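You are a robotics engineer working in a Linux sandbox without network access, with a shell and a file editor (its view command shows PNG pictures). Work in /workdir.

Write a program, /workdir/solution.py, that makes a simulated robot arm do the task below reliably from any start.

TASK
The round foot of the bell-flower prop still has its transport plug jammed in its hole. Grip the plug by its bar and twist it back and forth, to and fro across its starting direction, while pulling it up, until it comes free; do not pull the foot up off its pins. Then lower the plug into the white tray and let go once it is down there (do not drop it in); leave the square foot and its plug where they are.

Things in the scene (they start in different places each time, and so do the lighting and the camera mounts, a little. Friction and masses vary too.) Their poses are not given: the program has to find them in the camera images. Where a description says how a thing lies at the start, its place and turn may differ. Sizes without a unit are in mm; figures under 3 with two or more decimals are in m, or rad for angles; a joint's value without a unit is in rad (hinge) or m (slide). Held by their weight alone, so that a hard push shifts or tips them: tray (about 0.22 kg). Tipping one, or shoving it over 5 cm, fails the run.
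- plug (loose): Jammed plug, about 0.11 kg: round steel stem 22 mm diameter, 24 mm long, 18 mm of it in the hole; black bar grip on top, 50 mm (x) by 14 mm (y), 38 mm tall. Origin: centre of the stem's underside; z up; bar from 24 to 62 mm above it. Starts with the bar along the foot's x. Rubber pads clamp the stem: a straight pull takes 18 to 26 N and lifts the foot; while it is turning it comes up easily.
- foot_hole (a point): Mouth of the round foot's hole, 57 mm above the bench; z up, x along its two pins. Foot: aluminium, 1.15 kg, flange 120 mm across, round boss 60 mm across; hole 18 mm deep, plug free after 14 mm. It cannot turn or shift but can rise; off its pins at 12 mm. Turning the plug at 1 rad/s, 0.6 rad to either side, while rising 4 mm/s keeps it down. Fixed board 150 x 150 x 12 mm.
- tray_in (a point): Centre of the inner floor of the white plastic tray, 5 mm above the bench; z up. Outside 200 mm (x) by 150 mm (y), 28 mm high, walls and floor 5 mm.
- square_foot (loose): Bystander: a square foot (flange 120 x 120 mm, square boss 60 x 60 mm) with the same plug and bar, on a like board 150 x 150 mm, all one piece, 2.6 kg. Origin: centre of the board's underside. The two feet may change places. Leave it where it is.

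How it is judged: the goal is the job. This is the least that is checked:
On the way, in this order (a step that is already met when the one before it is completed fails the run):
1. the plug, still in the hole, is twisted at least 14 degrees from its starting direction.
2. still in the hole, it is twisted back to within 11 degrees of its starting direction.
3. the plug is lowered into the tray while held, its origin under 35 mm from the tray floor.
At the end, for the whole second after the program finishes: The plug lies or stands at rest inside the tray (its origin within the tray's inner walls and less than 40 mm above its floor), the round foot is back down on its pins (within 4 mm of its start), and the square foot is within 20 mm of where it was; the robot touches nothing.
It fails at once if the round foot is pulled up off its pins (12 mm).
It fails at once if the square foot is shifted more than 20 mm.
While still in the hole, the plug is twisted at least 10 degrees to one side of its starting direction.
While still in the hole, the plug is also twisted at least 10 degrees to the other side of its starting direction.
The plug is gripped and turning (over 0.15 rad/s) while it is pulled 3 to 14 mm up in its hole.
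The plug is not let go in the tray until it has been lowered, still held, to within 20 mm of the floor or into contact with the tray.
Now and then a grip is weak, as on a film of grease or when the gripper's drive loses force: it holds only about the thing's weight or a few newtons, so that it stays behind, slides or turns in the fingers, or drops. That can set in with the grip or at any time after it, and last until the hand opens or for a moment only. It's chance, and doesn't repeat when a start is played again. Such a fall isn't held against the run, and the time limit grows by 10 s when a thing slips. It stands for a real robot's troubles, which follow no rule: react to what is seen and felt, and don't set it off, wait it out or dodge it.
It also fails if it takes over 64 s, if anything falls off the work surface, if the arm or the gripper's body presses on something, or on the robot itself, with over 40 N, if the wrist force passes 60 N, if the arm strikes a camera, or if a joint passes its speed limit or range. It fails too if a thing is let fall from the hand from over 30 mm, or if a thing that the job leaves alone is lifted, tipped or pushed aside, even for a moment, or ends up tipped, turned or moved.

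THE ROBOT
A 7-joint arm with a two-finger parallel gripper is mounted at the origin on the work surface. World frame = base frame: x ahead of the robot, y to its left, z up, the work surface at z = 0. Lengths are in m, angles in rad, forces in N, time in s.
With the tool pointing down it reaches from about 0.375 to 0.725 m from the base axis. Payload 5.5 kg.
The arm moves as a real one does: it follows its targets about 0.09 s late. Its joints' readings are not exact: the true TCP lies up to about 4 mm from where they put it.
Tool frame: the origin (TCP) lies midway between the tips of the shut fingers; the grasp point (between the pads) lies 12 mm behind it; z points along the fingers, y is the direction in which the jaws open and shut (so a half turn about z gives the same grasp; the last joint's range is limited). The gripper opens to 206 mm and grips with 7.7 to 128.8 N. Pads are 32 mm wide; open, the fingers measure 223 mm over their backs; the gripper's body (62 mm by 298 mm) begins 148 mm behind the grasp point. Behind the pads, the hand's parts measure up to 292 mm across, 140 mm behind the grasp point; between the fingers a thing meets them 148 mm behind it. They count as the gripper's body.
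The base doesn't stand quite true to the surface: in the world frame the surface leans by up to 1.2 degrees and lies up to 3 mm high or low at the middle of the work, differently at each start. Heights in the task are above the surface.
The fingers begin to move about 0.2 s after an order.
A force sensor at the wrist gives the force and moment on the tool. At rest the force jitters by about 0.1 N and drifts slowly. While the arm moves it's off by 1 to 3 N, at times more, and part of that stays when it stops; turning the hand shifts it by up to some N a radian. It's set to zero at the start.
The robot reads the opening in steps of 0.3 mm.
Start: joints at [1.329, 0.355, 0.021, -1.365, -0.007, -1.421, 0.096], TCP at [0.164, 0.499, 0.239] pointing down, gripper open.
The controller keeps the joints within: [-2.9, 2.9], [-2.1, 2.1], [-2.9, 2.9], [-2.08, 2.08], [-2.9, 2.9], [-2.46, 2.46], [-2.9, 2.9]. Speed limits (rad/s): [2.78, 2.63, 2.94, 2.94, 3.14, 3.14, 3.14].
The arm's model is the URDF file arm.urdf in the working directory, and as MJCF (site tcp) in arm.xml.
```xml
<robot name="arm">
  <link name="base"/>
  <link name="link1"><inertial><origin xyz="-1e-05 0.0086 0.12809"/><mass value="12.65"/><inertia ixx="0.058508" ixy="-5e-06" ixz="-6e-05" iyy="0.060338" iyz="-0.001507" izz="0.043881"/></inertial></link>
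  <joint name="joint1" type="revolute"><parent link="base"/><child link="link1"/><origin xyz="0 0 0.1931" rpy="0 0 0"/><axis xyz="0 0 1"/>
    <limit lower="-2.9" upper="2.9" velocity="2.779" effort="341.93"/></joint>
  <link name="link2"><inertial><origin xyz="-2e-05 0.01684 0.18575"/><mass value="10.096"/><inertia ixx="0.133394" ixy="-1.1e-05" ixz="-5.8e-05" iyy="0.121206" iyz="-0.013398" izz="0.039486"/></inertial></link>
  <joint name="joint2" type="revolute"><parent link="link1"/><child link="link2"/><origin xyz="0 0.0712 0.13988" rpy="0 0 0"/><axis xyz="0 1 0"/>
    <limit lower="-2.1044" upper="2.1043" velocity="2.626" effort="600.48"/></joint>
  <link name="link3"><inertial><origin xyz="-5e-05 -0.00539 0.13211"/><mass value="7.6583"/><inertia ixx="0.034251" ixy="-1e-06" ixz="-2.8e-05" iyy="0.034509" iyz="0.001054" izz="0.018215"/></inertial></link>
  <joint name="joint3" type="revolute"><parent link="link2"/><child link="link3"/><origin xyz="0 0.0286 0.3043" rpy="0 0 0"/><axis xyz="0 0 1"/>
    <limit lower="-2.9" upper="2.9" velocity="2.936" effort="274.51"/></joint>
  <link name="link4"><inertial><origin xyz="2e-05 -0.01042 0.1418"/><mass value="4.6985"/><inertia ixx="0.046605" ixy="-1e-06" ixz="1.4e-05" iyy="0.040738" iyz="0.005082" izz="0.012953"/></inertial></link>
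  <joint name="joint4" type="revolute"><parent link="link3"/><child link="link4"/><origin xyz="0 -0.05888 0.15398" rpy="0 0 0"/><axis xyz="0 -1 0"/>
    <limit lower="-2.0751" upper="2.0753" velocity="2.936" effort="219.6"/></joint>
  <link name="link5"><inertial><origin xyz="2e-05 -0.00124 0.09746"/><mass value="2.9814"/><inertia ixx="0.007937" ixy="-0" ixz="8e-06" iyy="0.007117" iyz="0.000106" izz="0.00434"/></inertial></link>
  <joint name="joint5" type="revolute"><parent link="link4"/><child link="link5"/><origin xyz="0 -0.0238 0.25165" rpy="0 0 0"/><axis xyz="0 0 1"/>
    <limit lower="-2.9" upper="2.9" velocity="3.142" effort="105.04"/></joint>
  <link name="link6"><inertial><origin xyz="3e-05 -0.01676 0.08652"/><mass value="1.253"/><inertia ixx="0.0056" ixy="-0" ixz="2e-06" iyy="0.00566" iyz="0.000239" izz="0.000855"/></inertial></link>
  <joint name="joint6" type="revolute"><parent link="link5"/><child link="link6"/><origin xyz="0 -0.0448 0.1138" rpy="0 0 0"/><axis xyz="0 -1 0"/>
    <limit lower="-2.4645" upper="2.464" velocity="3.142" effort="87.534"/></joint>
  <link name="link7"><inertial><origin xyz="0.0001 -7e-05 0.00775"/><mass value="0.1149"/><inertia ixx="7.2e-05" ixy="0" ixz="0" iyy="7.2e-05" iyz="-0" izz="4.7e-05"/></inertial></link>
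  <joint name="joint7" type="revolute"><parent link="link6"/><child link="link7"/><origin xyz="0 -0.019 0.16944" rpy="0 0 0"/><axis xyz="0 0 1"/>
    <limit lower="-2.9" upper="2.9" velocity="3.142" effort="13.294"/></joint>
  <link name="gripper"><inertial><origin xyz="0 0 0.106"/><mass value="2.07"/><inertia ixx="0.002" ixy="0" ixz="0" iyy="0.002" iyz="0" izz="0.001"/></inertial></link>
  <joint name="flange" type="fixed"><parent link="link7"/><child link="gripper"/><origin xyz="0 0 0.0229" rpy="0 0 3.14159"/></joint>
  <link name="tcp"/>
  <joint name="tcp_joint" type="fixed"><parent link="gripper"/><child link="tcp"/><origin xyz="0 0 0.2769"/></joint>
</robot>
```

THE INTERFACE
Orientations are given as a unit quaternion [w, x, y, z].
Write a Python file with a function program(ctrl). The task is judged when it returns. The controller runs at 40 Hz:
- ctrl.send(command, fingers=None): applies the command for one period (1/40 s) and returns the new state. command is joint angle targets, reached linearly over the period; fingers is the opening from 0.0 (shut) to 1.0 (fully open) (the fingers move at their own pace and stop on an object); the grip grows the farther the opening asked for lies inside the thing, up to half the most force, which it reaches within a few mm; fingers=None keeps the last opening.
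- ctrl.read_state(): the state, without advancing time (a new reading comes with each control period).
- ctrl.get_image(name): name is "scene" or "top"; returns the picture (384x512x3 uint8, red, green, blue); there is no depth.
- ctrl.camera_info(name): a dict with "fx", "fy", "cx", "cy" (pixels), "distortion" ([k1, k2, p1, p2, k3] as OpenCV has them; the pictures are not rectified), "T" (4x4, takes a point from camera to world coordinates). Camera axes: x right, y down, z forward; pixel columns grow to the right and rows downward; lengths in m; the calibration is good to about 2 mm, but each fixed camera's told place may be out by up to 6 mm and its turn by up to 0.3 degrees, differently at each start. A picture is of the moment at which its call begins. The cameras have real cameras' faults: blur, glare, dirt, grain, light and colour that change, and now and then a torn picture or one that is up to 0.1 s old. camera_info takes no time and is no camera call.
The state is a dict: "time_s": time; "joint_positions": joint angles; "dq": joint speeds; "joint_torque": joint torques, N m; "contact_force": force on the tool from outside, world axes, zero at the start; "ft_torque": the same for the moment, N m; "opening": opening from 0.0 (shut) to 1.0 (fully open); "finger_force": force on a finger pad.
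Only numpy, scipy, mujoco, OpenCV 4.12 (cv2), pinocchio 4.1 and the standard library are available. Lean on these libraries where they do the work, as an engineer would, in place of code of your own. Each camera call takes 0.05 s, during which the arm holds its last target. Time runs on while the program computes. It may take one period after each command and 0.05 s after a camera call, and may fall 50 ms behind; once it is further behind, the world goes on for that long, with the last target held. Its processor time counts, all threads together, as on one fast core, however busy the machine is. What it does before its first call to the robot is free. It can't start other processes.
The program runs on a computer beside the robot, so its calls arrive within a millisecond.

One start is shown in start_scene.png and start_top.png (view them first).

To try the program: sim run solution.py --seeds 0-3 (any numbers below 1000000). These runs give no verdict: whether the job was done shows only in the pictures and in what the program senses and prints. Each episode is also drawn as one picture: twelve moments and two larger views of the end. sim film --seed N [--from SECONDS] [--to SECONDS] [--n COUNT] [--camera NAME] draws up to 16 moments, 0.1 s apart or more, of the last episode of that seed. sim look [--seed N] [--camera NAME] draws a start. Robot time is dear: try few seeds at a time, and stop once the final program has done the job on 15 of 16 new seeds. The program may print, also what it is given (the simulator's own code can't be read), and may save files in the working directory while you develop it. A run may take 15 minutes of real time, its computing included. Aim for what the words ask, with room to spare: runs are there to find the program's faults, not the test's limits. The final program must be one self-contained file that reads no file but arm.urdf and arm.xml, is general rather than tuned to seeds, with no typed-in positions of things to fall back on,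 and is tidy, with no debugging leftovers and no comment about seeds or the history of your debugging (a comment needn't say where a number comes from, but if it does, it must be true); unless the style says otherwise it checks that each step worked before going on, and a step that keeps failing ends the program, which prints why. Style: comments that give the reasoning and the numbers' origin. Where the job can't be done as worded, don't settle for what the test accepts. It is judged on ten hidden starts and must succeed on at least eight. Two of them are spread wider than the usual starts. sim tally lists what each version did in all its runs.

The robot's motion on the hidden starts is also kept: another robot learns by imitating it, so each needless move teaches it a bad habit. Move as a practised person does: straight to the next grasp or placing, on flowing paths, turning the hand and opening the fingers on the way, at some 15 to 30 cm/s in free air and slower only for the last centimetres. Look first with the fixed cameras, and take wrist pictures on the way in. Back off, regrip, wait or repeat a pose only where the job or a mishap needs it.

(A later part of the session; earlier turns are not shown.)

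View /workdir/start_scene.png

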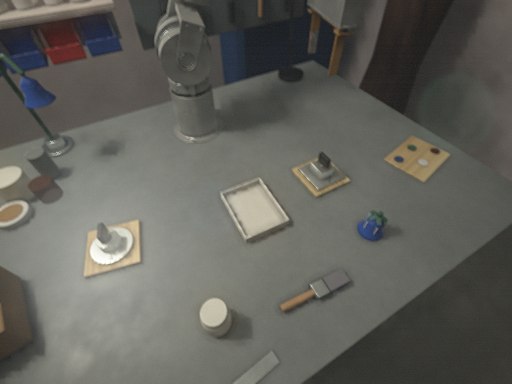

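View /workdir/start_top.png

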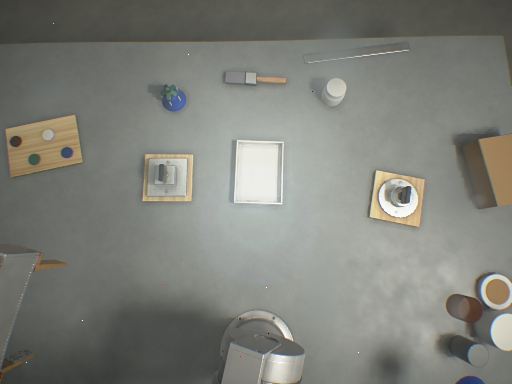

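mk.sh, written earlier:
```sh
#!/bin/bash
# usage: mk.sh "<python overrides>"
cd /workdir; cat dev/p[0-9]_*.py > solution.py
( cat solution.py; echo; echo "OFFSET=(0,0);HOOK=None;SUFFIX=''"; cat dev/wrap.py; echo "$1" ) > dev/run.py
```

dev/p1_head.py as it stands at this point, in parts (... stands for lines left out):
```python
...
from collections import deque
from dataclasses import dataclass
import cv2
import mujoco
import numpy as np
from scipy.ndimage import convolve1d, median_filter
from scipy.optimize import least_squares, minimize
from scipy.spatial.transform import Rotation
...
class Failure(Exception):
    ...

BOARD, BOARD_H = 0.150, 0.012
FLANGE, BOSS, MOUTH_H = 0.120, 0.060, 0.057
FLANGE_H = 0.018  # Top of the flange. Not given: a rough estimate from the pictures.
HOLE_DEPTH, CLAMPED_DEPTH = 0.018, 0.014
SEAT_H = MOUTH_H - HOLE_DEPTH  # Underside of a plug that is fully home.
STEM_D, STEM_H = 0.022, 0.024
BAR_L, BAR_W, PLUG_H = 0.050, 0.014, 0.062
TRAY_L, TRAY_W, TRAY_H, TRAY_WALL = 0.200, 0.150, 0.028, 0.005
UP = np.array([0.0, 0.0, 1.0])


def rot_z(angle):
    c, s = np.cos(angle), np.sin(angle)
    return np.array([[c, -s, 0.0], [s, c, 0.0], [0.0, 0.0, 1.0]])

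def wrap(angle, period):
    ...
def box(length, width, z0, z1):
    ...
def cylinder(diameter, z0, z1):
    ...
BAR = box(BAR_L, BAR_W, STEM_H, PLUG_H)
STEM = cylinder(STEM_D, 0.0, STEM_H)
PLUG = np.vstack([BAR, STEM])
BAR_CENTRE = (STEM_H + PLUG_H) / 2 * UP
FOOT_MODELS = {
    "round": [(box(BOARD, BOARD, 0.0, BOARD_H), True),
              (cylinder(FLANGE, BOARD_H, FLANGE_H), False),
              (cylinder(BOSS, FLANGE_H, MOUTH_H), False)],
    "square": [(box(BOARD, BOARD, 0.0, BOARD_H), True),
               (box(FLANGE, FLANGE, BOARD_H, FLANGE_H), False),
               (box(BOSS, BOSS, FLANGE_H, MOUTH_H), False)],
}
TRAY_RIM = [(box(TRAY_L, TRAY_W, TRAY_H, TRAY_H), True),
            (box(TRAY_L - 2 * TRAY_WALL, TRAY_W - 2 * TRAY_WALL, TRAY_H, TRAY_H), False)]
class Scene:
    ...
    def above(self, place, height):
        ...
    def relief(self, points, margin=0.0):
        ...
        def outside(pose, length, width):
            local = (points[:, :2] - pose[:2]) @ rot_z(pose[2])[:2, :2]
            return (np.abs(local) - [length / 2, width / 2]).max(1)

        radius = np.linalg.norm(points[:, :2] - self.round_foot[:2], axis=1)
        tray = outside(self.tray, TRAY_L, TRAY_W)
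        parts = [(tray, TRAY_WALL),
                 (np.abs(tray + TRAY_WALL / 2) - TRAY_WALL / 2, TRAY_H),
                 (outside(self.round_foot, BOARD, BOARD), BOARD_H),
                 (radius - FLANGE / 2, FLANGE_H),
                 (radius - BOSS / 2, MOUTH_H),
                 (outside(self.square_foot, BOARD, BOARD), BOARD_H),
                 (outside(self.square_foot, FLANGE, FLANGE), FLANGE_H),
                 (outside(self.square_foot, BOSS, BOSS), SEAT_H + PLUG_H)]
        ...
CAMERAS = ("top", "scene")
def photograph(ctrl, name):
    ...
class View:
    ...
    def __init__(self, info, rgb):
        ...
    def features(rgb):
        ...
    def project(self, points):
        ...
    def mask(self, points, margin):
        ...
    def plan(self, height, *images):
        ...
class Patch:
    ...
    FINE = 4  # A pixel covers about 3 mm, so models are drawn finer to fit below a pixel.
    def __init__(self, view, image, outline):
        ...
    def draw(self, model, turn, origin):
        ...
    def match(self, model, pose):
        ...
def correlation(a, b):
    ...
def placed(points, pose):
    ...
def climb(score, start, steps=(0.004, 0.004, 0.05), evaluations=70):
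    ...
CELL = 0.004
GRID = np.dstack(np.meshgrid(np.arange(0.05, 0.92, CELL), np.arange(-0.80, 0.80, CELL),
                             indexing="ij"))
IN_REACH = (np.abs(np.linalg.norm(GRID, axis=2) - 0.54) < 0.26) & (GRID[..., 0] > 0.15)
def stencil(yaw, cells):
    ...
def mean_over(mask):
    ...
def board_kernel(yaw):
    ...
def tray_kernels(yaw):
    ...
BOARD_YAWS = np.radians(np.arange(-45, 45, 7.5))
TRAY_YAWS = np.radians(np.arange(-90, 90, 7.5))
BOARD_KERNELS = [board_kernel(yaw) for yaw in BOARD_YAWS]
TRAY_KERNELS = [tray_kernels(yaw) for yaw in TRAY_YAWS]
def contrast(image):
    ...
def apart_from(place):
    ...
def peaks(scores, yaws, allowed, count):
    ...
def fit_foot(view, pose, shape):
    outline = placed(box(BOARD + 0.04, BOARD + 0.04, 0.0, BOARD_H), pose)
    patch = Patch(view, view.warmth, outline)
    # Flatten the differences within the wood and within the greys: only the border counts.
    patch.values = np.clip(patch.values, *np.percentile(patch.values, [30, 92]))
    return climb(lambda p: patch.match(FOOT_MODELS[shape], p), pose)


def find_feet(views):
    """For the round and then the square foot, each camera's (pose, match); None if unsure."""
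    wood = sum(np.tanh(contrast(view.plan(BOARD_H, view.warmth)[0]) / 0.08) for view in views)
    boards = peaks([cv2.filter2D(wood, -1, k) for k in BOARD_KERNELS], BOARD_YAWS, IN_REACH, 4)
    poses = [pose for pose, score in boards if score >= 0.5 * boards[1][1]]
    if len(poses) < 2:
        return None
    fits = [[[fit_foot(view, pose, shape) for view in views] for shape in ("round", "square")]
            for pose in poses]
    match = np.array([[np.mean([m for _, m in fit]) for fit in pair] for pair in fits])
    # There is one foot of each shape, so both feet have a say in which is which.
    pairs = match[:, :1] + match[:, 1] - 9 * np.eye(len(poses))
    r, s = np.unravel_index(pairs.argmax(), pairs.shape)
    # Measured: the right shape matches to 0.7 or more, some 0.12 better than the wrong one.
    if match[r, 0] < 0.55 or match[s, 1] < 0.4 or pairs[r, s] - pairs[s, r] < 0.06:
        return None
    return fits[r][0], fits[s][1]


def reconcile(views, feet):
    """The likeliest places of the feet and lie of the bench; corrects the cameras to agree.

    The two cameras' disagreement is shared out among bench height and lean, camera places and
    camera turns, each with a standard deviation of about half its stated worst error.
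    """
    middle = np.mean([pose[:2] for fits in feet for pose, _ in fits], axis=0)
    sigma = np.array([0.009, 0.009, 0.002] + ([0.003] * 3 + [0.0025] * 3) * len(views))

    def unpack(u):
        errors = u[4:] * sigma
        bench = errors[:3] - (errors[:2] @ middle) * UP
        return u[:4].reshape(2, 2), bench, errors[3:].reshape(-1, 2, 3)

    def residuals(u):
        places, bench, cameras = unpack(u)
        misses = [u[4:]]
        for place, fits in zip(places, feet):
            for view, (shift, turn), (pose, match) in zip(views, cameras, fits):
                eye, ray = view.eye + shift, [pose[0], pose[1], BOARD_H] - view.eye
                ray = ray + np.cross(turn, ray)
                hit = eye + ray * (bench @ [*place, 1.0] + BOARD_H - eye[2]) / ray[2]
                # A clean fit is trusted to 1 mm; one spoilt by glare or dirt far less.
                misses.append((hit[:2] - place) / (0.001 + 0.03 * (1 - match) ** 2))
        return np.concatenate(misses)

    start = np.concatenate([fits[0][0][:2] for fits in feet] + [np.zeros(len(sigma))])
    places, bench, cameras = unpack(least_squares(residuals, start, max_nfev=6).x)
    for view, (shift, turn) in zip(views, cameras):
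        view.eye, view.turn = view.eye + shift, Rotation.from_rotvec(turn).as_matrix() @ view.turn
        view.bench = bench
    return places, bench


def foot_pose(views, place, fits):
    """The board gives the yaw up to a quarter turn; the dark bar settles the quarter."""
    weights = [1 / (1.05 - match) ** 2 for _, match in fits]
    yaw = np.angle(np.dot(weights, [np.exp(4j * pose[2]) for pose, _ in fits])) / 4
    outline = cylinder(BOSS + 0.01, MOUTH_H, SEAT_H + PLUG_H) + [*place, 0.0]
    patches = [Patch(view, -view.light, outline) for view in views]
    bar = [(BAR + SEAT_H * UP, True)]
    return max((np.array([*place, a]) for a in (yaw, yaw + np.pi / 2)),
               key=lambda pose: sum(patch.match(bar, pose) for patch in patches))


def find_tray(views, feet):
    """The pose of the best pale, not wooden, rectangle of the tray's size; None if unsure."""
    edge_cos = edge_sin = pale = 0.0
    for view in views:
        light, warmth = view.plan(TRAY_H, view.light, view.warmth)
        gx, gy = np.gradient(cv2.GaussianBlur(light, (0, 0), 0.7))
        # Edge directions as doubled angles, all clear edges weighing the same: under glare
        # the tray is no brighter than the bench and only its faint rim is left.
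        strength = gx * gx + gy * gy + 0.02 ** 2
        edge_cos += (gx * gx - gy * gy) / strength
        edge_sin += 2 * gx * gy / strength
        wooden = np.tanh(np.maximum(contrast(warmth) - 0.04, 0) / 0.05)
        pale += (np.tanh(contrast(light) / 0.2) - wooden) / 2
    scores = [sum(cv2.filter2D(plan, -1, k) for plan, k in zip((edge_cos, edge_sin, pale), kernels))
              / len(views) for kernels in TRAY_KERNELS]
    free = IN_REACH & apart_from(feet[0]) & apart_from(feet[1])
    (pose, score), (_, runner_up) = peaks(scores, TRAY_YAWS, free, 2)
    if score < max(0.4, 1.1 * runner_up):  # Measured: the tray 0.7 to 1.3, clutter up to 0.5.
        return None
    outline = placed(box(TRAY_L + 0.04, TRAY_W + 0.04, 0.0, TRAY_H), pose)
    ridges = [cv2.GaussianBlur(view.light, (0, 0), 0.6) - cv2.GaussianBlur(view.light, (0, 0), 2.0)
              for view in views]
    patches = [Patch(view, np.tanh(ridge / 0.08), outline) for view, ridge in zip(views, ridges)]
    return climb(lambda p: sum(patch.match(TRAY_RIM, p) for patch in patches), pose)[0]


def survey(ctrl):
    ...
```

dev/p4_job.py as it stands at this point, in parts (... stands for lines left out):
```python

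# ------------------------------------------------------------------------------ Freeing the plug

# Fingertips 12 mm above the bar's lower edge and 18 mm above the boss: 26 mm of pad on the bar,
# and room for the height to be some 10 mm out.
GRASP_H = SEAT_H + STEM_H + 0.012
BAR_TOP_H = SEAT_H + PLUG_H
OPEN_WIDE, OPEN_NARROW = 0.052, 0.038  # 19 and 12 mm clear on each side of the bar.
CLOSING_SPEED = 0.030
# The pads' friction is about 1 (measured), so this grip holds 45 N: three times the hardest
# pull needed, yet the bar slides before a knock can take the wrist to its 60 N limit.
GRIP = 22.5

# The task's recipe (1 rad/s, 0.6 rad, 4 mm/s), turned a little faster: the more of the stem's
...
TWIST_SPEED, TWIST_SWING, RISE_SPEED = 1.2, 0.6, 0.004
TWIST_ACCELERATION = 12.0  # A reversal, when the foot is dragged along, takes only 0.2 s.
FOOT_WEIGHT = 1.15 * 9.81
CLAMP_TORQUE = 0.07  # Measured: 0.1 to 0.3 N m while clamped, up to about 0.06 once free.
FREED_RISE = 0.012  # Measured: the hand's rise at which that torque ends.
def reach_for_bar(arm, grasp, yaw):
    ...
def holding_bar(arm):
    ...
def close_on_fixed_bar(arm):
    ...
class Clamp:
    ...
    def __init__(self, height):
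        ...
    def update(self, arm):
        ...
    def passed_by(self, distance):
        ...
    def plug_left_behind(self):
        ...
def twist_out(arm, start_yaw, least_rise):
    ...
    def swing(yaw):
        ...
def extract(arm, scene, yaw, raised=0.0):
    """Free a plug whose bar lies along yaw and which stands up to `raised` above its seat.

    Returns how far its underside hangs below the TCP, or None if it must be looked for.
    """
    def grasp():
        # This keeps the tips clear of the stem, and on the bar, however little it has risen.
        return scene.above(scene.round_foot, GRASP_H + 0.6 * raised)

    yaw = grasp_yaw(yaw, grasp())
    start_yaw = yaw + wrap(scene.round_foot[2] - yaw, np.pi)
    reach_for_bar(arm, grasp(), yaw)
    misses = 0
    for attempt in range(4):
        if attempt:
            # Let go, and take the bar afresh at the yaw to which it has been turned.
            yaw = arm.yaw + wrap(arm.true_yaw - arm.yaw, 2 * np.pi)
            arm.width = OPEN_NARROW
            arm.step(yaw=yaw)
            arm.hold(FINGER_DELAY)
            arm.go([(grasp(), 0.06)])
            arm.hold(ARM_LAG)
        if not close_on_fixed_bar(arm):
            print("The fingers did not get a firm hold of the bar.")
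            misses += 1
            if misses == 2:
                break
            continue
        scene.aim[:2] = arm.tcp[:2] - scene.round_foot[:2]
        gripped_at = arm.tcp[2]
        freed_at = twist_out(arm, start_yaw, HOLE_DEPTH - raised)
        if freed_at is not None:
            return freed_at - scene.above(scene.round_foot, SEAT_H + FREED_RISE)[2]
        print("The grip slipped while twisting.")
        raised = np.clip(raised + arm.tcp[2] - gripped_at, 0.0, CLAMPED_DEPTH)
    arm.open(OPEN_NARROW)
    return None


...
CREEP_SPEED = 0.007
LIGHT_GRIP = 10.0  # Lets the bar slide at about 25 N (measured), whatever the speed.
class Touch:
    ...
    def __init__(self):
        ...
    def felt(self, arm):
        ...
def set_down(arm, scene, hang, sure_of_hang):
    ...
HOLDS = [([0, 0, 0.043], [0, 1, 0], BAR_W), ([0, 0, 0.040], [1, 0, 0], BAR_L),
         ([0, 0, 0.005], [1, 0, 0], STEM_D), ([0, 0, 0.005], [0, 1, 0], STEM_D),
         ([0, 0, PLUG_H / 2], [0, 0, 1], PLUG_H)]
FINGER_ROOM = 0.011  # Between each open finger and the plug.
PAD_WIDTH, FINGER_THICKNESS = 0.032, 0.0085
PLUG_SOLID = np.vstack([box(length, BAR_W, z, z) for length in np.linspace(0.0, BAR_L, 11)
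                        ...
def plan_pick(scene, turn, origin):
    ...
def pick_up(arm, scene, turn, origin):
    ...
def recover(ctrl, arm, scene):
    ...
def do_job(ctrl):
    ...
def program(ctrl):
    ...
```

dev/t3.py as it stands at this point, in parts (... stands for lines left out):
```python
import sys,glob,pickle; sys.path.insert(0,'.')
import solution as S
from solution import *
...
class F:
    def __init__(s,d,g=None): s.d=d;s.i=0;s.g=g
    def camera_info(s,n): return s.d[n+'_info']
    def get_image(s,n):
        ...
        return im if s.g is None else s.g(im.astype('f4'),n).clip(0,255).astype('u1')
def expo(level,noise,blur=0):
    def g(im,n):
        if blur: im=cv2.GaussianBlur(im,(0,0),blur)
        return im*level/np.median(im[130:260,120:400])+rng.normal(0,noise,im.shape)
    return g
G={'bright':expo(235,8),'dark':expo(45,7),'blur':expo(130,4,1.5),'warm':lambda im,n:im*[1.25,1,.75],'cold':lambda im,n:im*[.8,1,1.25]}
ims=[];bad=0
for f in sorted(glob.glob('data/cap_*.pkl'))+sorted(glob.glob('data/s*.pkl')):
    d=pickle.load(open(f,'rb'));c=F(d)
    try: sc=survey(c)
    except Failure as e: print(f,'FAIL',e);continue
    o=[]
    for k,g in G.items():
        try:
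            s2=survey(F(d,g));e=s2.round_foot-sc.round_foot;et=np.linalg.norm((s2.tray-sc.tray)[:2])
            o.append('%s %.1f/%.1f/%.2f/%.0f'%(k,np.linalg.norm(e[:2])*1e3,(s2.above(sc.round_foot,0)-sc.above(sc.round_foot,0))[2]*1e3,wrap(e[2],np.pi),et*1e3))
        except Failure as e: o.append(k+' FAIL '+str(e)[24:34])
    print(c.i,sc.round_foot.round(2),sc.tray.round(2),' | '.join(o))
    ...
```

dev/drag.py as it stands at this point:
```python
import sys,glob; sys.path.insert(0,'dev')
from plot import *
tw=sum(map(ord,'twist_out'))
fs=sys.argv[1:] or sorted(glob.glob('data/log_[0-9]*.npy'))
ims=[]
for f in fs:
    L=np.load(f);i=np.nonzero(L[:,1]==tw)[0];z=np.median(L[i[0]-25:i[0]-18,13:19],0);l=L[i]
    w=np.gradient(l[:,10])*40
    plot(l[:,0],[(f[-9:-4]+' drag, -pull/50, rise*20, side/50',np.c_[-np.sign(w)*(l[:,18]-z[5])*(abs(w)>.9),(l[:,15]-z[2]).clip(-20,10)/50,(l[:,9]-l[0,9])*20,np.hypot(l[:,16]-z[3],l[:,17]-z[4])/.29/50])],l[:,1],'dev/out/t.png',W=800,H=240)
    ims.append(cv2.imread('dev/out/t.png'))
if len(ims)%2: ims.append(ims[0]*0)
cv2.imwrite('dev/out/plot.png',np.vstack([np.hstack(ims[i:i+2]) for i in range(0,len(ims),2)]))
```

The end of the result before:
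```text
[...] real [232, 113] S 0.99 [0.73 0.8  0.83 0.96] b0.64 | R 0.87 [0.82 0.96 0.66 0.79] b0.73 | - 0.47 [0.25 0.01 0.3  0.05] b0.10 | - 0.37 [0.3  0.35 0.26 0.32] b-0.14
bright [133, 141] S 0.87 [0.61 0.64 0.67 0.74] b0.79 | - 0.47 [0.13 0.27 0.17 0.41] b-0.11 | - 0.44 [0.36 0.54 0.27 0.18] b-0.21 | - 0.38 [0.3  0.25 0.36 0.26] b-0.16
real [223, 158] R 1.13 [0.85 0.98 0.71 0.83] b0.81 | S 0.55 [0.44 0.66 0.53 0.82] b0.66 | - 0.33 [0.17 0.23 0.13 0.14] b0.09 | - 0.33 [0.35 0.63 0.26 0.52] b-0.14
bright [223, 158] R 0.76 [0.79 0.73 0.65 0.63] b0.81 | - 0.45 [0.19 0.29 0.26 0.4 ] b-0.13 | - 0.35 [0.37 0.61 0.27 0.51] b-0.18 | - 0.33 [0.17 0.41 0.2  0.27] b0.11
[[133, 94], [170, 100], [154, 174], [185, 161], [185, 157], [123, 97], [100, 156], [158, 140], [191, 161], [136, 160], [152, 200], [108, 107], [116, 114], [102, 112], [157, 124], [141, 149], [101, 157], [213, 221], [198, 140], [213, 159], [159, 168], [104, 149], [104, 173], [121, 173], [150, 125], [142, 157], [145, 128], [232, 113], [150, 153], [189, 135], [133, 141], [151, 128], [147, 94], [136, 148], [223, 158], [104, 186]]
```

```bash
cd /workdir; python3 - <<'E'
p='dev/p1_head.py';s=open(p).read()
a=s.index("def find_feet");b=s.index("def reconcile")
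s=s[:a]+'''def bar_match(view, pose):
    """How well a dark bar shows on a foot at this pose."""
    outline = placed(cylinder(BOSS + 0.01, MOUTH_H, BAR_TOP_H), pose)
    return -Patch(view, view.light, outline).match([(BAR + SEAT_H * UP, True)], pose)


def foot_candidates(views):
    """Rough poses of wooden frames with a dark spot above the middle.

    Glare can bleach the wood, but it leaves the black bar.
    """
    wood, bars = 0.0, []
    for view in views:
        wood += np.tanh(contrast(view.plan(BOARD_H, view.warmth)[0]) / 0.06)
        light = view.plan(SEAT_H + BAR_CENTRE[2], view.light)[0]
        spot = cv2.GaussianBlur(light, (0, 0), 7.0) - cv2.GaussianBlur(light, (0, 0), 2.0)
        bars.append(np.tanh(np.maximum(spot, 0.0) / 0.15))
    bar = 0.6 * np.sqrt(np.prod(bars, axis=0))
    found = peaks([cv2.filter2D(wood, -1, k) + bar for k in BOARD_KERNELS], BOARD_YAWS, IN_REACH, 4)
    return [pose for pose, score in found if score >= 0.6 * found[1][1]]


def find_feet(views):
    """For the round and then the square foot, each camera's (pose, match); None if unsure."""
    poses = foot_candidates(views)
    fits = [[[fit_foot(view, pose, shape) for view in views] for shape in ("round", "square")]
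            for pose in poses]
    wood = np.array([[np.mean([match for _, match in fit]) for fit in pair] for pair in fits])
    bar = np.array([max(np.mean([bar_match(view, pose + turn * UP) for view in views])
                        for turn in (0.0, np.pi / 2)) for pose in poses])
    # There is one foot of each shape, so both feet have a say in which is which.
    merit = wood + bar[:, None]
    pairs = merit[:, :1] + merit[:, 1] - 9 * np.eye(len(poses))
    r, s = np.unravel_index(pairs.argmax(), pairs.shape)
    # Measured: on both feet the right shape matches some 0.12 better than the wrong one.
    if wood[r, 0] < 0.5 or min(bar[r], bar[s]) < 0.2 or pairs[r, s] - pairs[s, r] < 0.06:
        return None
    return fits[r][0], fits[s][1]


'''+s[b:]
a=s.index("    outline = cylinder(BOSS + 0.01, MOUTH_H, SEAT_H");b=s.index("def find_tray")
s=s[:a]+'''    return max((np.array([*place, a]) for a in (yaw, yaw + np.pi / 2)),
               key=lambda pose: sum(bar_match(view, pose) for view in views))


'''+s[b:]
s=s.replace("BAR_L, BAR_W, PLUG_H = 0.050, 0.014, 0.062\n","BAR_L, BAR_W, PLUG_H = 0.050, 0.014, 0.062\nBAR_TOP_H = SEAT_H + PLUG_H\n").replace("BOSS), SEAT_H + PLUG_H)]","BOSS), BAR_TOP_H)]")
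s=s.replace("    if score < max(0.4","    print('T%.2f/%.2f'%(score,runner_up),end=' ')\n    if score < max(0.4")
open(p,'w').write(s)
p='dev/p4_job.py';s=open(p).read();s=s.replace("BAR_TOP_H = SEAT_H + PLUG_H\n","");open(p,'w').write(s)
s=open('dev/t3.py').read()
s=s.replace("'dark':expo(45,7),'blur':expo(130,4,1.5),'warm':lambda im,n:im*[1.25,1,.75],'cold':lambda im,n:im*[.8,1,1.25]}","'b220':expo(220,8),'dark':expo(45,7,1.0),'warm':lambda im,n:im*[1.25,1,.75]}").replace("print(c.i,sc.round_foot.round(2),sc.tray.round(2),","print(c.i,sc.round_foot.round(2),")
open('dev/t3.py','w').write(s)
E
dev/mk.sh ""; python3 dev/t3.py
```

```text
T1.08/0.39 T0.81/0.40 T0.93/0.40 T1.03/0.33 T1.08/0.37 6 [ 0.44  0.35 -0.33] bright 0.5/-0.3/0.02/1 | b220 0.8/-0.2/0.01/1 | dark 0.5/-0.9/0.01/1 | warm 0.5/-0.2/0.00/0
T1.26/0.35 T0.93/0.34 T1.07/0.34 T1.15/0.32 T1.25/0.35 6 [ 0.47  0.32 -0.13] bright 5.5/-2.7/-0.00/1 | b220 2.5/-1.8/-0.01/0 | dark 0.4/0.2/0.01/1 | warm 0.1/-0.4/-0.01/0
T1.23/0.45 T0.95/0.44 T1.06/0.45 T1.09/0.44 T1.19/0.44 6 [ 0.56 -0.33  0.06] bright 0.4/-0.0/-0.00/0 | b220 0.1/-0.2/0.01/0 | dark 0.3/-0.6/-0.00/0 | warm 0.5/-0.1/0.00/0
T1.09/0.44 T0.91/0.42 T1.02/0.43 T1.02/0.35 T1.04/0.43 6 [ 0.41 -0.32  0.25] bright 2.5/0.0/0.01/3 | b220 0.7/0.1/0.00/1 | dark 0.4/0.1/-0.01/1 | warm 0.4/0.2/0.02/0
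T1.11/0.35 T0.70/0.34 T0.85/0.36 T0.96/0.30 T1.02/0.33 6 [ 0.47  0.41 -0.01] bright 1.5/-3.2/-0.06/1 | b220 1.0/-1.8/-0.01/0 | dark 1.4/-0.1/0.01/1 | warm 5.8/-3.2/-0.02/1
T1.21/0.39 T0.76/0.39 T0.93/0.39 T1.10/0.38 T1.20/0.37 6 [ 0.49  0.28 -0.26] bright 1.0/-0.9/0.00/0 | b220 0.7/-0.4/0.00/0 | dark 0.6/0.0/-0.01/0 | warm 0.5/0.0/-0.00/0
T1.22/0.53 T0.92/0.53 T1.04/0.54 T1.11/0.44 T1.22/0.51 6 [ 0.45 -0.38 -0.03] bright 0.7/2.3/-0.00/0 | b220 0.3/1.2/0.01/0 | dark 0.2/0.7/-0.00/0 | warm 0.4/0.5/0.00/1
T1.18/0.50 T0.69/0.50 T0.80/0.49 T1.11/0.43 T1.13/0.48 6 [0.53 0.21 0.16] bright 0.9/0.5/0.00/2 | b220 0.6/0.2/-0.00/2 | dark 0.3/-0.1/-0.00/0 | warm 0.1/0.1/0.00/0
T1.06/0.55 T0.83/0.57 T0.95/0.58 T0.92/0.51 6 [ 0.43 -0.34 -0.11] bright 4.1/-4.5/0.05/2 | b220 4.5/-3.5/0.00/1 | dark 0.7/-1.4/0.00/2 | warm FAIL a round an
T1.12/0.41 T0.42/0.41 T0.42/0.41 T0.42/0.41 T0.42/0.41 T0.42/0.41 T0.61/0.42 T1.04/0.35 T1.08/0.40 6 [ 0.53  0.27 -0.1 ] bright FAIL the tray c | b220 0.7/-0.7/-0.01/1 | dark 0.0/-0.0/-0.00/1 | warm 0.2/-0.1/-0.01/0
T1.13/0.35 T0.98/0.36 6 [ 0.58 -0.31 -0.01] bright FAIL a round an | b220 FAIL a round an | dark 0.8/0.0/0.01/1 | warm FAIL a round an
T1.26/0.46 T0.93/0.42 T1.05/0.42 T1.18/0.44 T1.25/0.44 6 [0.39 0.26 0.1 ] bright 2.3/0.9/-0.00/3 | b220 1.5/0.1/-0.00/2 | dark 0.7/0.2/0.00/1 | warm 0.2/0.2/0.00/0
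T1.23/0.40 T0.75/0.40 T0.91/0.40 T1.11/0.36 T1.23/0.38 6 [ 0.47  0.39 -0.33] bright 0.3/0.0/-0.01/1 | b220 0.4/-0.3/-0.00/1 | dark 0.0/0.3/-0.00/1 | warm 0.4/0.1/0.00/0
T1.33/0.36 T0.80/0.37 T0.96/0.36 T1.23/0.31 T1.33/0.34 6 [ 0.4  -0.23  0.14] bright 1.5/-0.4/-0.01/1 | b220 1.2/-0.3/-0.01/1 | dark 0.9/-0.8/-0.00/1 | warm 0.1/0.1/0.00/0
T1.32/0.42 T0.85/0.42 T1.03/0.43 T1.24/0.39 T1.31/0.40 6 [0.57 0.33 0.08] bright 0.6/0.8/0.00/1 | b220 0.7/0.6/0.00/1 | dark 0.5/-0.0/0.01/0 | warm 0.4/0.1/0.00/0
T1.01/0.46 T0.46/0.44 T0.47/0.44 T0.47/0.44 T0.47/0.45 T0.47/0.45 T0.63/0.46 T0.91/0.37 T1.01/0.44 6 [ 0.55 -0.41  0.22] bright FAIL the tray c | b220 0.2/0.2/-0.00/1 | dark 0.1/-0.2/0.00/1 | warm 0.3/0.0/0.00/1
T1.15/0.57 T0.66/0.57 T0.80/0.57 T1.07/0.54 T1.11/0.55 6 [ 0.59  0.26 -0.1 ] bright 0.4/-0.9/0.00/1 | b220 0.4/-0.3/-0.00/0 | dark 0.3/-0.5/-0.00/0 | warm 0.3/0.2/0.00/0
T1.06/0.48 T0.89/0.48 T1.03/0.48 T0.90/0.41 6 [ 0.53 -0.4  -0.2 ] bright 0.8/0.2/0.01/1 | b220 0.5/0.4/0.00/1 | dark 0.4/0.4/-0.01/1 | warm FAIL a round an
T0.74/0.45 T0.44/0.42 T0.44/0.42 T0.44/0.42 T0.44/0.42 T0.46/0.43 T0.46/0.44 T0.46/0.44 T0.46/0.45 T0.46/0.44 T0.46/0.45 T0.66/0.37 T0.65/0.42 6 [0.42 0.47 0.31] bright FAIL the tray c | b220 FAIL the tray c | dark 0.9/-0.0/0.01/1 | warm 1.5/-0.7/-0.03/1
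T1.09/0.43 T0.73/0.40 T0.89/0.39 T1.01/0.36 T0.98/0.37 6 [ 0.45  0.27 -0.25] bright 1.6/-0.8/-0.00/1 | b220 2.0/-0.9/-0.00/1 | dark 1.9/-0.9/-0.00/1 | warm 4.5/-1.6/-0.01/2
T1.25/0.49 T1.02/0.49 T1.15/0.49 T1.11/0.46 T1.25/0.49 6 [0.59 0.23 0.11] bright 0.4/0.2/-0.00/1 | b220 0.1/0.0/-0.00/0 | dark 0.3/0.1/0.01/1 | warm 0.3/0.3/-0.01/0
T1.24/0.39 T0.69/0.38 T0.86/0.39 T1.15/0.33 T1.22/0.38 6 [0.4  0.24 0.06] bright 6.3/-1.6/-0.01/2 | b220 1.9/-1.7/-0.02/1 | dark 0.5/-0.1/-0.01/1 | warm 0.5/-0.9/-0.00/0
T1.16/0.39 T0.48/0.39 T0.63/0.39 T1.03/0.33 T1.08/0.38 6 [ 0.61  0.28 -0.21] bright 3.4/1.0/-0.04/1 | b220 2.3/0.9/-0.01/1 | dark 0.3/-0.2/-0.00/0 | warm 0.8/-0.3/-0.00/1
T0.90/0.39 T0.36/0.27 T0.35/0.27 T0.35/0.28 T0.36/0.26 T0.35/0.27 T0.38/0.36 T0.38/0.36 T0.38/0.36 T0.38/0.36 T0.38/0.36 T0.78/0.29 T0.77/0.35 6 [ 0.57 -0.25 -0.22] bright FAIL the tray c | b220 FAIL the tray c | dark 1.4/-0.2/-0.00/2 | warm 2.5/-0.2/0.00/2
T1.14/0.41 T0.54/0.39 T0.70/0.40 T1.04/0.34 T1.13/0.39 6 [ 0.39 -0.2   0.32] bright 0.6/-0.0/-0.01/2 | b220 1.0/-0.4/-0.01/2 | dark 0.5/-0.1/0.00/1 | warm 0.4/0.1/0.00/1
T1.22/0.41 T0.83/0.40 T0.99/0.41 T1.11/0.36 T1.22/0.39 6 [ 0.48  0.2  -0.35] bright 1.1/-2.4/-0.03/1 | b220 0.8/-1.6/0.01/1 | dark 1.3/-0.9/0.00/1 | warm 0.1/-1.0/-0.00/1
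T1.17/0.44 T0.89/0.44 T1.02/0.44 T1.12/0.39 T1.17/0.43 6 [ 0.48  0.37 -0.25] bright 1.2/-0.3/-0.01/0 | b220 0.8/-0.2/-0.00/1 | dark 0.6/-0.8/-0.00/1 | warm 0.2/0.0/-0.00/0
T0.75/0.49 T0.49/0.49 T0.49/0.49 T0.49/0.49 T0.49/0.49 T0.49/0.49 T0.57/0.49 T0.64/0.44 T0.69/0.46 6 [ 0.54  0.22 -0.34] bright FAIL the tray c | b220 0.4/0.2/0.00/0 | dark 2.3/0.8/-0.01/0 | warm 2.0/0.7/-0.00/2
T1.24/0.44 T0.84/0.44 T0.98/0.45 T1.12/0.40 T1.20/0.42 6 [ 0.51 -0.35  0.06] bright 0.3/0.6/-0.00/0 | b220 0.2/0.6/-0.00/1 | dark 0.2/-0.1/-0.01/1 | warm 0.3/0.1/-0.00/0
T1.19/0.42 T0.85/0.42 T0.98/0.42 T1.08/0.33 T1.13/0.40 6 [ 0.5  -0.44 -0.15] bright 0.7/2.6/-0.02/0 | b220 0.4/1.5/-0.01/0 | dark 0.3/0.5/-0.01/1 | warm 0.2/0.7/0.00/0
T1.30/0.40 T1.09/0.39 T1.23/0.35 T1.29/0.38 6 [ 0.4   0.39 -0.28] bright FAIL a round an | b220 3.4/-3.6/0.13/1 | dark 0.4/-0.2/0.00/0 | warm 1.0/-0.8/-0.00/0
T1.19/0.49 T0.76/0.47 T0.93/0.48 T1.11/0.45 T1.18/0.48 6 [ 0.49  0.25 -0.3 ] bright 1.1/-0.2/0.01/1 | b220 0.4/-0.1/0.01/0 | dark 0.4/-0.3/-0.01/1 | warm 0.3/0.2/0.00/0
T1.11/0.44 T0.66/0.44 T0.83/0.45 T1.03/0.41 T1.09/0.43 6 [ 0.48 -0.27 -0.19] bright 0.5/-0.5/-0.02/2 | b220 0.4/-0.3/-0.01/2 | dark 0.2/0.1/-0.01/1 | warm 0.6/-0.5/0.00/1
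T1.19/0.43 T1.03/0.44 T1.11/0.43 T1.13/0.39 T1.19/0.42 6 [ 0.45  0.28 -0.09] bright 0.6/-0.1/0.00/0 | b220 0.0/-0.1/-0.00/0 | dark 0.0/-0.6/-0.00/0 | warm 0.3/-0.1/0.00/0
T0.99/0.36 T0.82/0.37 T0.90/0.36 T0.86/0.33 T0.92/0.36 6 [ 0.62 -0.36  0.2 ] bright 1.5/-1.4/0.02/1 | b220 0.7/-0.1/0.00/0 | dark 1.3/-0.5/0.00/0 | warm 4.1/-2.1/0.00/1
T1.22/0.47 T0.85/0.44 T1.00/0.46 T1.08/0.45 T1.17/0.46 6 [0.47 0.38 0.19] bright 0.5/-0.5/0.00/0 | b220 0.4/-0.5/-0.00/1 | dark 0.5/-0.2/0.00/1 | warm 0.8/-0.1/-0.00/1
```

```bash
cd /workdir; sed -i "s|    (pose, score), (_, runner_up) = peaks(scores, TRAY_YAWS, free, 2)|    (pose, score), (_, runner_up) = peaks(scores, TRAY_YAWS, free, 2);print(_.round(2),end='')|" dev/p1_head.py; dev/mk.sh ""; python3 - <<'E'
import sys;sys.path.insert(0,'.')
exec(open('dev/t3.py').read().split('ims=[]')[0])
for f in sorted(glob.glob('data/cap_*.pkl')): survey(F(pickle.load(open(f,'rb'))))
E
sed -i "s|;print(_.round(2),end='')||; /print('T%.2f/d" dev/p1_head.py
cat > dev/slip.py <<'E'
# Emulated weak grips while the plug is in its hole.
_sense=Arm.sense
def _fake(self,state):
    _sense(self,state)
    if _S.get('mode')=='drive' and _S.get('on'): self.grip*=.25
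    if _S.get('mode')=='grease' and _S.get('on'): self.tcp[2]+=_S['dz']
Arm.sense=_fake
_solve=Arm.solve
def _solve2(self,target,yaw,folded):
    if _S.get('mode')=='grease' and _S.get('on'):
        _S['dz']=max(target[2]-_S['z'],0);target=target-_S['dz']*UP
    return _solve(self,target,yaw,folded)
Arm.solve=_solve2
def HOOK(arm,name):
    if name=='twist_out' and 'mode' not in _S:
        mode,when=CASES[int(round(abs(_S['scene'].tray[1])*1e3))]
        _S['n']=_S.get('n',0)+1
        if _S['n']>=when:
            print('EMULATED',mode,when);_S.update(mode=mode,on=1,z=arm.tcp[2],dz=0)
    if _S.get('on') and arm.width>.03:
        _S['on']=0
        if _S['mode']=='grease': arm.target=arm.target-_S['dz']*UP
E
dev/mk.sh "CASES={15:('drive',105),31:('grease',1),127:('drive',30),42:('grease',60)}
$(cat dev/slip.py)"; echo; sim run dev/run.py --seeds 1-4
```

```text
[ 0.49 -0.58  0.13]T1.08/0.39 [ 0.49 -0.52 -1.44]T1.26/0.35 [ 0.53 -0.56  0.13]T1.23/0.45 [ 0.63  0.36 -0.39]T1.09/0.44 [ 0.47 -0.58  0.13]T1.11/0.35 [ 0.49 -0.57  0.26]T1.21/0.39 [ 0.49 -0.55 -1.44]T1.22/0.53 [ 0.5  -0.55 -1.44]T1.18/0.50 [ 0.49 -0.58  0.13]T1.06/0.55 [ 0.48 -0.58  0.13]T1.12/0.41 [ 0.48 -0.56  0.  ]T1.13/0.35 [ 0.5  -0.57  0.26]T1.26/0.46 [ 0.25 -0.75  1.44]T1.23/0.40 [ 0.49 -0.58  0.13]T1.33/0.36 [0.59 0.16 0.13]T1.32/0.42 [ 0.49 -0.58  0.13]T1.01/0.46 [ 0.25 -0.76 -1.57]T1.15/0.57 [ 0.5  -0.57  0.13]T1.06/0.48 [ 0.47 -0.58  0.13]T0.74/0.45 [ 0.49 -0.58  0.13]T1.09/0.43 [ 0.51 -0.58  0.13]T1.25/0.49 [ 0.47 -0.58  0.13]T1.24/0.39 [ 0.49 -0.58  0.13]T1.16/0.39 [ 0.49 -0.57  0.13]T0.90/0.39 
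seed 1: ran (10.07 s, 0.49 s of it while the program computed)
  peaks (forces smoothed over 0.04 s; joint_speed as a share of its limit): {'wrist_N': 13.56, 'joint_speed': 0.39}
  printed:
    round [ 0.395 -0.201  0.313] square [0.506 0.39  0.011] tray [ 0.486  0.015 -0.152]
    EMULATED drive 105
    The grip slipped while twisting.
    Stopped: the hand cannot reach [ 0.395 -0.204  0.085].
    key 90883
      reach_for_bar      t 0.8-5.0 side 1 Fz 4 move [ 231.  -700.5 -163.7]
      close_on_fixed_bar t 5.1-6.1 side 5 Fz 1 move [-0.9 -0.3  1.1]
      twist_out          t 6.2-8.8 side 7 Fz -2 move [ 0.5 -0.5  8.6] swing -0.59..0.59 minFz -14.1
seed 2: ran (9.42 s, 0.47 s of it while the program computed)
  peaks (forces smoothed over 0.04 s; joint_speed as a share of its limit): {'wrist_N': 12.66, 'joint_speed': 0.38}
  printed:
    round [ 0.403  0.387 -0.275] square [ 0.533 -0.284 -0.177] tray [0.657 0.031 0.191]
    EMULATED grease 1
    The grip slipped while twisting.
    Stopped: the hand cannot reach [0.397 0.379 0.08 ].
    key 62498
      reach_for_bar      t 0.8-3.2 side 1 Fz 2 move [ 240.1 -111.9 -159.9]
      close_on_fixed_bar t 3.4-4.4 side 12 Fz 6 move [-4.3 -8.4  1.5]
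      twist_out          t 4.4-8.1 side 11 Fz 8 move [-1.   1.1 17.7] swing -0.59..0.58 minFz -14.5
seed 3: ran (9.0 s, 0.5 s of it while the program computed)
  peaks (forces smoothed over 0.04 s; joint_speed as a share of its limit): {'wrist_N': 13.53, 'joint_speed': 0.38}
  printed:
    round [ 0.509 -0.348  0.056] square [ 0.426  0.309 -0.22 ] tray [ 0.602  0.127 -0.084]
    EMULATED drive 30
    The grip slipped while twisting.
    Stopped: the hand cannot reach [ 0.509 -0.343  0.079].
    key 95443
      reach_for_bar      t 0.8-5.8 side 1 Fz 2 move [ 345.1 -847.2 -164.4]
      close_on_fixed_bar t 5.9-7.0 side 7 Fz 4 move [-0.3  4.8  1.6]
      twist_out          t 7.0-7.7 side 8 Fz -1 move [-0.3  1.2  1.7] swing 0.00..0.58 minFz -13.9
seed 4: ran (9.46 s, 0.51 s of it while the program computed)
  peaks (forces smoothed over 0.04 s; joint_speed as a share of its limit): {'wrist_N': 13.01, 'joint_speed': 0.39}
  printed:
    round [ 0.495  0.245 -0.3  ] square [ 0.495 -0.334 -0.446] tray [0.617 0.042 0.183]
    EMULATED grease 60
    The grip slipped while twisting.
    Stopped: the hand cannot reach [0.495 0.245 0.083].
    key 43865
      reach_for_bar      t 0.8-3.5 side 1 Fz 2 move [ 331.3 -254.1 -160.8]
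      close_on_fixed_bar t 3.7-4.7 side 4 Fz 0 move [-0.6  0.8  1.4]
      twist_out          t 4.7-8.2 side 5 Fz 5 move [-0.1 -1.1 15.7] swing -0.58..0.59 minFz -13.7
seed 1 drawn, picture: /workdir/pics/film_63_1.png
seed 2 drawn, picture: /workdir/pics/film_63_2.png
seed 3 drawn, picture: /workdir/pics/film_63_3.png
seed 4 drawn, picture: /workdir/pics/film_63_4.png
4 run
```

```bash
cd /workdir; python3 - <<'E'
p='dev/p4_job.py';s=open(p).read()
s=s.replace('''            yaw = arm.yaw + wrap(arm.true_yaw - arm.yaw, 2 * np.pi)
            arm.width = OPEN_NARROW
            arm.step(yaw=yaw)
            arm.hold(FINGER_DELAY)
''','''            arm.open(OPEN_NARROW)
''')
open(p,'w').write(s)
p='dev/p1_head.py';s=open(p).read()
s=s.replace("pale += (np.tanh(contrast(light) / 0.2) - wooden) / 2","pale += np.tanh(contrast(light) / 0.15) / 2 - wooden")
s=s.replace("    if score < max(0.4","    print('T%.2f/%.2f'%(score,runner_up),end=' ')\n    if score < max(0.4")
open(p,'w').write(s)
E
dev/mk.sh ""; python3 dev/t3.py | awk '{print $1,$2,$3, (/FAIL/?"FAIL":"")}' | paste - - -; python3 dev/t3.py | grep -c "FAIL the"; sed -i "/print('T%.2f/d" dev/p1_head.py
dev/mk.sh "CASES={15:('drive',105),31:('grease',1),127:('drive',30),42:('grease',60)}
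$(cat dev/slip.py)"; echo; sim run dev/run.py --seeds 1-4
```

```text
T1.13/0.50 T0.87/0.51 T1.01/0.51 	T1.30/0.39 T1.00/0.40 T1.13/0.39 	T1.28/0.53 T1.03/0.52 T1.14/0.53 
T1.14/0.52 T0.97/0.51 T1.08/0.52 	T1.16/0.45 T0.73/0.45 T0.90/0.46 	T1.25/0.46 T0.82/0.46 T1.00/0.46 
T1.25/0.68 T0.97/0.69 T1.09/0.70 	T1.22/0.64 T0.73/0.64 T0.86/0.63 	T1.11/0.69 T0.89/0.72 T1.02/0.73 FAIL
T1.14/0.53 T0.52/0.47 T0.65/0.53 	T1.20/0.48 T1.05/0.43 6 FAIL	T1.29/0.53 T0.98/0.51 T1.11/0.51 
T1.26/0.53 T0.78/0.54 T0.97/0.54 	T1.34/0.45 T0.84/0.48 T1.02/0.46 	T1.36/0.53 T0.91/0.54 T1.10/0.54 
T1.04/0.57 T0.58/0.48 T0.67/0.59 	T1.18/0.69 T0.70/0.69 T0.70/0.69 FAIL	T1.13/0.62 T0.94/0.62 T1.08/0.61 FAIL
T0.75/0.57 T0.56/0.45 T0.56/0.48 	T1.14/0.54 T0.79/0.49 T0.95/0.50 	T1.32/0.61 T1.09/0.60 T1.22/0.60 
T1.27/0.50 T0.73/0.49 T0.92/0.50 	T1.19/0.50 T0.51/0.50 T0.51/0.50 FAIL	T0.93/0.50 T0.46/0.38 T0.47/0.40 
T1.18/0.53 T0.59/0.53 T0.75/0.52 	T1.26/0.53 T0.89/0.52 T1.04/0.52 	T1.23/0.56 T0.95/0.57 T1.10/0.56 
T0.77/0.61 T0.61/0.51 T0.61/0.60 FAIL	T1.30/0.54 T0.91/0.54 T1.07/0.55 	T1.23/0.60 T0.88/0.58 T1.03/0.59 
T1.35/0.50 T1.28/0.42 T1.34/0.48 FAIL	T1.23/0.61 T0.81/0.59 T0.99/0.59 	T1.15/0.56 T0.70/0.55 T0.89/0.57 
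T1.25/0.55 T1.11/0.55 T1.18/0.55 	T1.03/0.46 T0.84/0.46 T0.93/0.46 	T1.26/0.55 T0.89/0.53 T1.05/0.54 
3

seed 1: ran (17.87 s, 0.52 s of it while the program computed)
  peaks (forces smoothed over 0.04 s; joint_speed as a share of its limit): {'wrist_N': 20.38, 'joint_speed': 0.39}
  printed:
    round [ 0.395 -0.201  0.313] square [0.506 0.39  0.011] tray [ 0.486  0.015 -0.152]
    EMULATED drive 105
    The grip slipped while twisting.
    touch -0.0024420895080089003
    seen 0.87031984
    The plug is in the tray.
    key 90883
      reach_for_bar      t 0.8-5.0 side 1 Fz 4 move [ 231.  -700.5 -163.7]
      close_on_fixed_bar t 5.1-6.2 side 5 Fz 1 move [-0.9 -0.3  1.1]
      twist_out          t 6.2-8.8 side 7 Fz -1 move [ 0.5 -0.6  8.3] swing -0.59..0.59 minFz -14.3
      close_on_fixed_bar t 9.8-10.8 side 4 Fz 1 move [ 0.7  1.8 -0. ]
      twist_out          t 10.8-12.7 side 7 Fz 10 move [-0.1 -0.1 10.7] swing -1.06..0.00 minFz -13.4
      set_down           t 12.8-15.2 side 3 Fz 24 move [ 91.7 216.2 -56.8]
seed 2: ran (19.51 s, 0.51 s of it while the program computed)
  peaks (forces smoothed over 0.04 s; joint_speed as a share of its limit): {'wrist_N': 19.83, 'joint_speed': 0.39}
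  printed:
    round [ 0.403  0.387 -0.275] square [ 0.533 -0.284 -0.177] tray [0.657 0.031 0.191]
    EMULATED grease 1
    The grip slipped while twisting.
    touch -0.0012332864409965241
    seen 1.0197237
    The plug is in the tray.
    key 62498
      reach_for_bar      t 0.8-3.3 side 1 Fz 2 move [ 240.1 -111.9 -159.9]
      close_on_fixed_bar t 3.4-4.4 side 12 Fz 6 move [-4.3 -8.4  1.5]
      twist_out          t 4.4-8.1 side 11 Fz 7 move [-1.1  1.2 17.7] swing -0.59..0.58 minFz -9.2
      close_on_fixed_bar t 9.1-10.1 side 1 Fz 0 move [-0.3 -1.   2.1]
      twist_out          t 10.2-13.8 side 7 Fz 2 move [ 0.7  0.4 18.6] swing -0.10..1.06 minFz -13.3
      set_down           t 13.8-17.0 side 2 Fz 24 move [ 253.5 -357.3  -58. ]
seed 3: ran (19.36 s, 0.51 s of it while the program computed)
  peaks (forces smoothed over 0.04 s; joint_speed as a share of its limit): {'wrist_N': 18.19, 'joint_speed': 0.38}
  printed:
    round [ 0.509 -0.348  0.056] square [ 0.426  0.309 -0.22 ] tray [ 0.602  0.127 -0.084]
    EMULATED drive 30
    The grip slipped while twisting.
    touch 0.002357816594253326
    seen 1.134324
    The plug is in the tray.
    key 95443
      reach_for_bar      t 0.8-5.8 side 1 Fz 2 move [ 345.1 -847.2 -164.4]
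      close_on_fixed_bar t 5.9-7.0 side 7 Fz 4 move [-0.3  4.8  1.6]
      twist_out          t 7.0-7.7 side 8 Fz -1 move [-0.4  1.1  1.7] swing 0.00..0.58 minFz -13.8
      close_on_fixed_bar t 8.6-9.7 side 8 Fz 13 move [-1.8  0.6 -2.2]
      twist_out          t 9.7-13.5 side 10 Fz 11 move [ 0.  -2.1 17.8] swing -1.06..0.10 minFz -14.5
      set_down           t 13.6-16.8 side 2 Fz 21 move [ 94.6 477.8 -50.1]
seed 4: ran (17.42 s, 0.52 s of it while the program computed)
  peaks (forces smoothed over 0.04 s; joint_speed as a share of its limit): {'wrist_N': 17.91, 'joint_speed': 0.39}
  printed:
    round [ 0.495  0.245 -0.3  ] square [ 0.495 -0.334 -0.446] tray [0.617 0.042 0.183]
    EMULATED grease 60
    The grip slipped while twisting.
    touch -0.0001618865427126942
    seen 1.0823345
    The plug is in the tray.
    key 43865
      reach_for_bar      t 0.8-3.5 side 1 Fz 3 move [ 331.3 -254.1 -160.8]
      close_on_fixed_bar t 3.7-4.7 side 4 Fz 0 move [-0.6  0.8  1.4]
      twist_out          t 4.7-8.2 side 6 Fz 5 move [ 0.2 -1.2 15.9] swing -0.58..0.59 minFz -14.6
      close_on_fixed_bar t 9.1-10.1 side 1 Fz 1 move [-1.1  0.3  3.2]
      twist_out          t 10.2-12.4 side 6 Fz 5 move [-1.4 -0.6 13.2] swing -0.40..0.74 minFz -13.4
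      set_down           t 12.5-14.8 side 3 Fz 20 move [ 124.1 -202.7  -55.2]
seed 1 drawn, picture: /workdir/pics/film_67_1.png
seed 2 drawn, picture: /workdir/pics/film_67_2.png
seed 3 drawn, picture: /workdir/pics/film_67_3.png
seed 4 drawn, picture: /workdir/pics/film_67_4.png
4 run
```

```bash
cd /workdir; python3 - <<'E'
p='dev/p1_head.py';s=open(p).read()
s=s.replace("    edge_cos = edge_sin = pale = 0.0","    edge_cos = edge_sin = pale = wooden = 0.0")
s=s.replace("""        wooden = np.tanh(np.maximum(contrast(warmth) - 0.04, 0) / 0.05)
        pale += np.tanh(contrast(light) / 0.15) / 2 - wooden
""","""        pale += np.tanh(contrast(light) / 0.15) / 2
        wooden += cv2.blur(np.tanh(np.maximum(contrast(warmth) - 0.05, 0) / 0.05), (30, 30))
""")
s=s.replace("""    scores = [sum(cv2.filter2D(plan, -1, k) for plan, k in zip((edge_cos, edge_sin, pale), kernels))
              / len(views) for kernels in TRAY_KERNELS]
""","""    scores = [(cv2.filter2D(edge_cos, -1, k_cos) + cv2.filter2D(edge_sin, -1, k_sin)
               + cv2.filter2D(pale, -1, k_pale) - wooden) / len(views)
              for k_cos, k_sin, k_pale in TRAY_KERNELS]
""")
s=s.replace("    if score < max(0.4","    print('T%.2f/%.2f'%(score,runner_up),end=' ')\n    if score < max(0.4")
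open(p,'w').write(s)
E
dev/mk.sh ""; python3 dev/t3.py > dev/out/t3.txt; awk '{print $1,$2,$3, (/FAIL/?"FAIL":"")}' dev/out/t3.txt | paste - - -; grep -o "bright.*" dev/out/t3.txt | grep -E "FAIL|/[0-9]{2,}( |$)"; sed -i "/print('T%.2f/d" dev/p1_head.py
python3 - <<'E'
import numpy as np,glob
tw,re=(sum(map(ord,n)) for n in('twist_out','reach_for_bar'))
for f in sorted(glob.glob('data/log_[0-9]*.npy')):
    L=np.load(f);a=L[L[:,1]==re];l=L[L[:,1]==tw]
    w=np.sign(np.gradient(l[:,32]))*(abs(np.gradient(l[:,32]))*40>.9);m=(w!=0)&(l[:,9]-l[0,9]<.008)&(np.arange(len(l))>8)
    c=np.linalg.lstsq(np.c_[w,w*(l[:,9]-l[0,9])*1e3,l[:,32]-l[0,32],np.ones(len(l))][m],(l[:,18]-a[-1,18])[m],rcond=None)[0]
    print(f[-9:-4],'approach dq7 %.2f dyaw %.2f dMz %.3f'%(a[-1,32]-a[0,32],a[-1,10]-a[0,10],a[-1,18]),'fit drag,taper,slope,offs',c.round(3))
E
```

```text
T1.13/0.35 T0.87/0.33 T1.01/0.35 	T1.29/0.34 T1.00/0.33 T1.13/0.35 	T1.27/0.41 T1.03/0.40 T1.13/0.41 
T1.14/0.47 T0.98/0.43 T1.09/0.46 	T1.16/0.30 T0.73/0.30 T0.90/0.31 	T1.25/0.32 T0.82/0.31 T1.00/0.32 
T1.25/0.42 T0.97/0.42 T1.09/0.43 	T1.22/0.38 T0.73/0.40 T0.86/0.39 	T1.11/0.46 T0.89/0.47 T1.02/0.49 FAIL
T1.14/0.32 T0.44/0.31 T0.65/0.33 	T1.19/0.34 T1.04/0.34 6 FAIL	T1.30/0.42 T0.98/0.39 T1.11/0.40 
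T1.26/0.30 T0.78/0.31 T0.97/0.31 	T1.34/0.28 T0.84/0.29 T1.02/0.29 	T1.36/0.40 T0.91/0.40 T1.10/0.40 
T1.04/0.37 T0.48/0.37 T0.67/0.38 	T1.18/0.47 T0.70/0.47 T0.86/0.47 	T1.13/0.41 T0.94/0.41 T1.10/0.40 FAIL
T0.75/0.38 T0.43/0.39 T0.47/0.38 	T1.14/0.33 T0.78/0.33 T0.95/0.33 	T1.31/0.39 T1.09/0.39 T1.22/0.38 
T1.27/0.36 T0.73/0.41 T0.92/0.42 	T1.19/0.30 T0.51/0.31 T0.67/0.30 	T0.93/0.30 T0.28/0.26 T0.28/0.26 FAIL
T1.18/0.34 T0.59/0.32 T0.76/0.33 	T1.26/0.35 T0.89/0.35 T1.04/0.34 	T1.23/0.36 T0.96/0.36 T1.11/0.36 
T0.77/0.40 T0.52/0.40 T0.60/0.39 	T1.23/0.41 T0.81/0.41 T0.97/0.41 	T1.23/0.33 T0.88/0.33 T1.03/0.32 
T1.32/0.35 T1.25/0.33 T1.31/0.34 FAIL	T1.22/0.40 T0.81/0.38 T0.99/0.38 	T1.15/0.33 T0.70/0.34 T0.89/0.34 
T1.25/0.33 T1.11/0.33 T1.19/0.32 	T1.03/0.35 T0.86/0.36 T0.92/0.36 	T1.27/0.41 T0.89/0.37 T1.06/0.40 
bright 4.1/-4.5/0.05/2 | b220 4.5/-3.5/0.00/1 | dark 0.7/-1.4/0.00/2 | warm FAIL a round an
bright FAIL a round an | b220 FAIL a round an | dark 0.4/-0.4/-0.01/0 | warm FAIL a round an
bright 0.5/0.2/-0.00/1 | b220 0.5/0.3/0.00/0 | dark 0.6/0.2/0.01/1 | warm FAIL a round an
bright FAIL the tray c | b220 1.8/0.0/0.00/3 | dark 1.2/-0.1/0.00/2 | warm 2.5/-0.2/0.00/2
bright 0.4/0.2/0.01/1 | b220 0.2/0.3/0.01/0 | dark 2.2/0.7/0.00/21 | warm 2.0/0.7/-0.00/2
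bright FAIL a round an | b220 FAIL a round an | dark 0.9/0.2/-0.01/0 | warm 1.0/-0.8/-0.00/0
33343 approach dq7 0.64 dyaw -1.35 dMz 0.140 fit drag,taper,slope,offs [ 0.252 -0.013  0.095 -0.015]
43865 approach dq7 0.76 dyaw -1.56 dMz -0.034 fit drag,taper,slope,offs [ 0.23  -0.011 -0.002  0.002]
47308 approach dq7 -0.33 dyaw -1.44 dMz -0.024 fit drag,taper,slope,offs [ 0.229 -0.009 -0.022  0.012]
57394 approach dq7 -0.75 dyaw -1.06 dMz 0.049 fit drag,taper,slope,offs [ 0.244 -0.007  0.059  0.002]
62498 approach dq7 1.04 dyaw -1.53 dMz -0.008 fit drag,taper,slope,offs [ 0.388 -0.042  0.131  0.111]
90883 approach dq7 -0.77 dyaw -0.94 dMz -0.003 fit drag,taper,slope,offs [ 0.262 -0.016 -0.053 -0.015]
94017 approach dq7 0.48 dyaw -1.06 dMz -0.057 fit drag,taper,slope,offs [ 0.242 -0.012 -0.041  0.008]
94754 approach dq7 -0.59 dyaw -1.40 dMz -0.070 fit drag,taper,slope,offs [ 0.251 -0.01  -0.086 -0.004]
95443 approach dq7 -0.67 dyaw -1.20 dMz -0.013 fit drag,taper,slope,offs [ 0.223 -0.007 -0.032 -0.008]
```

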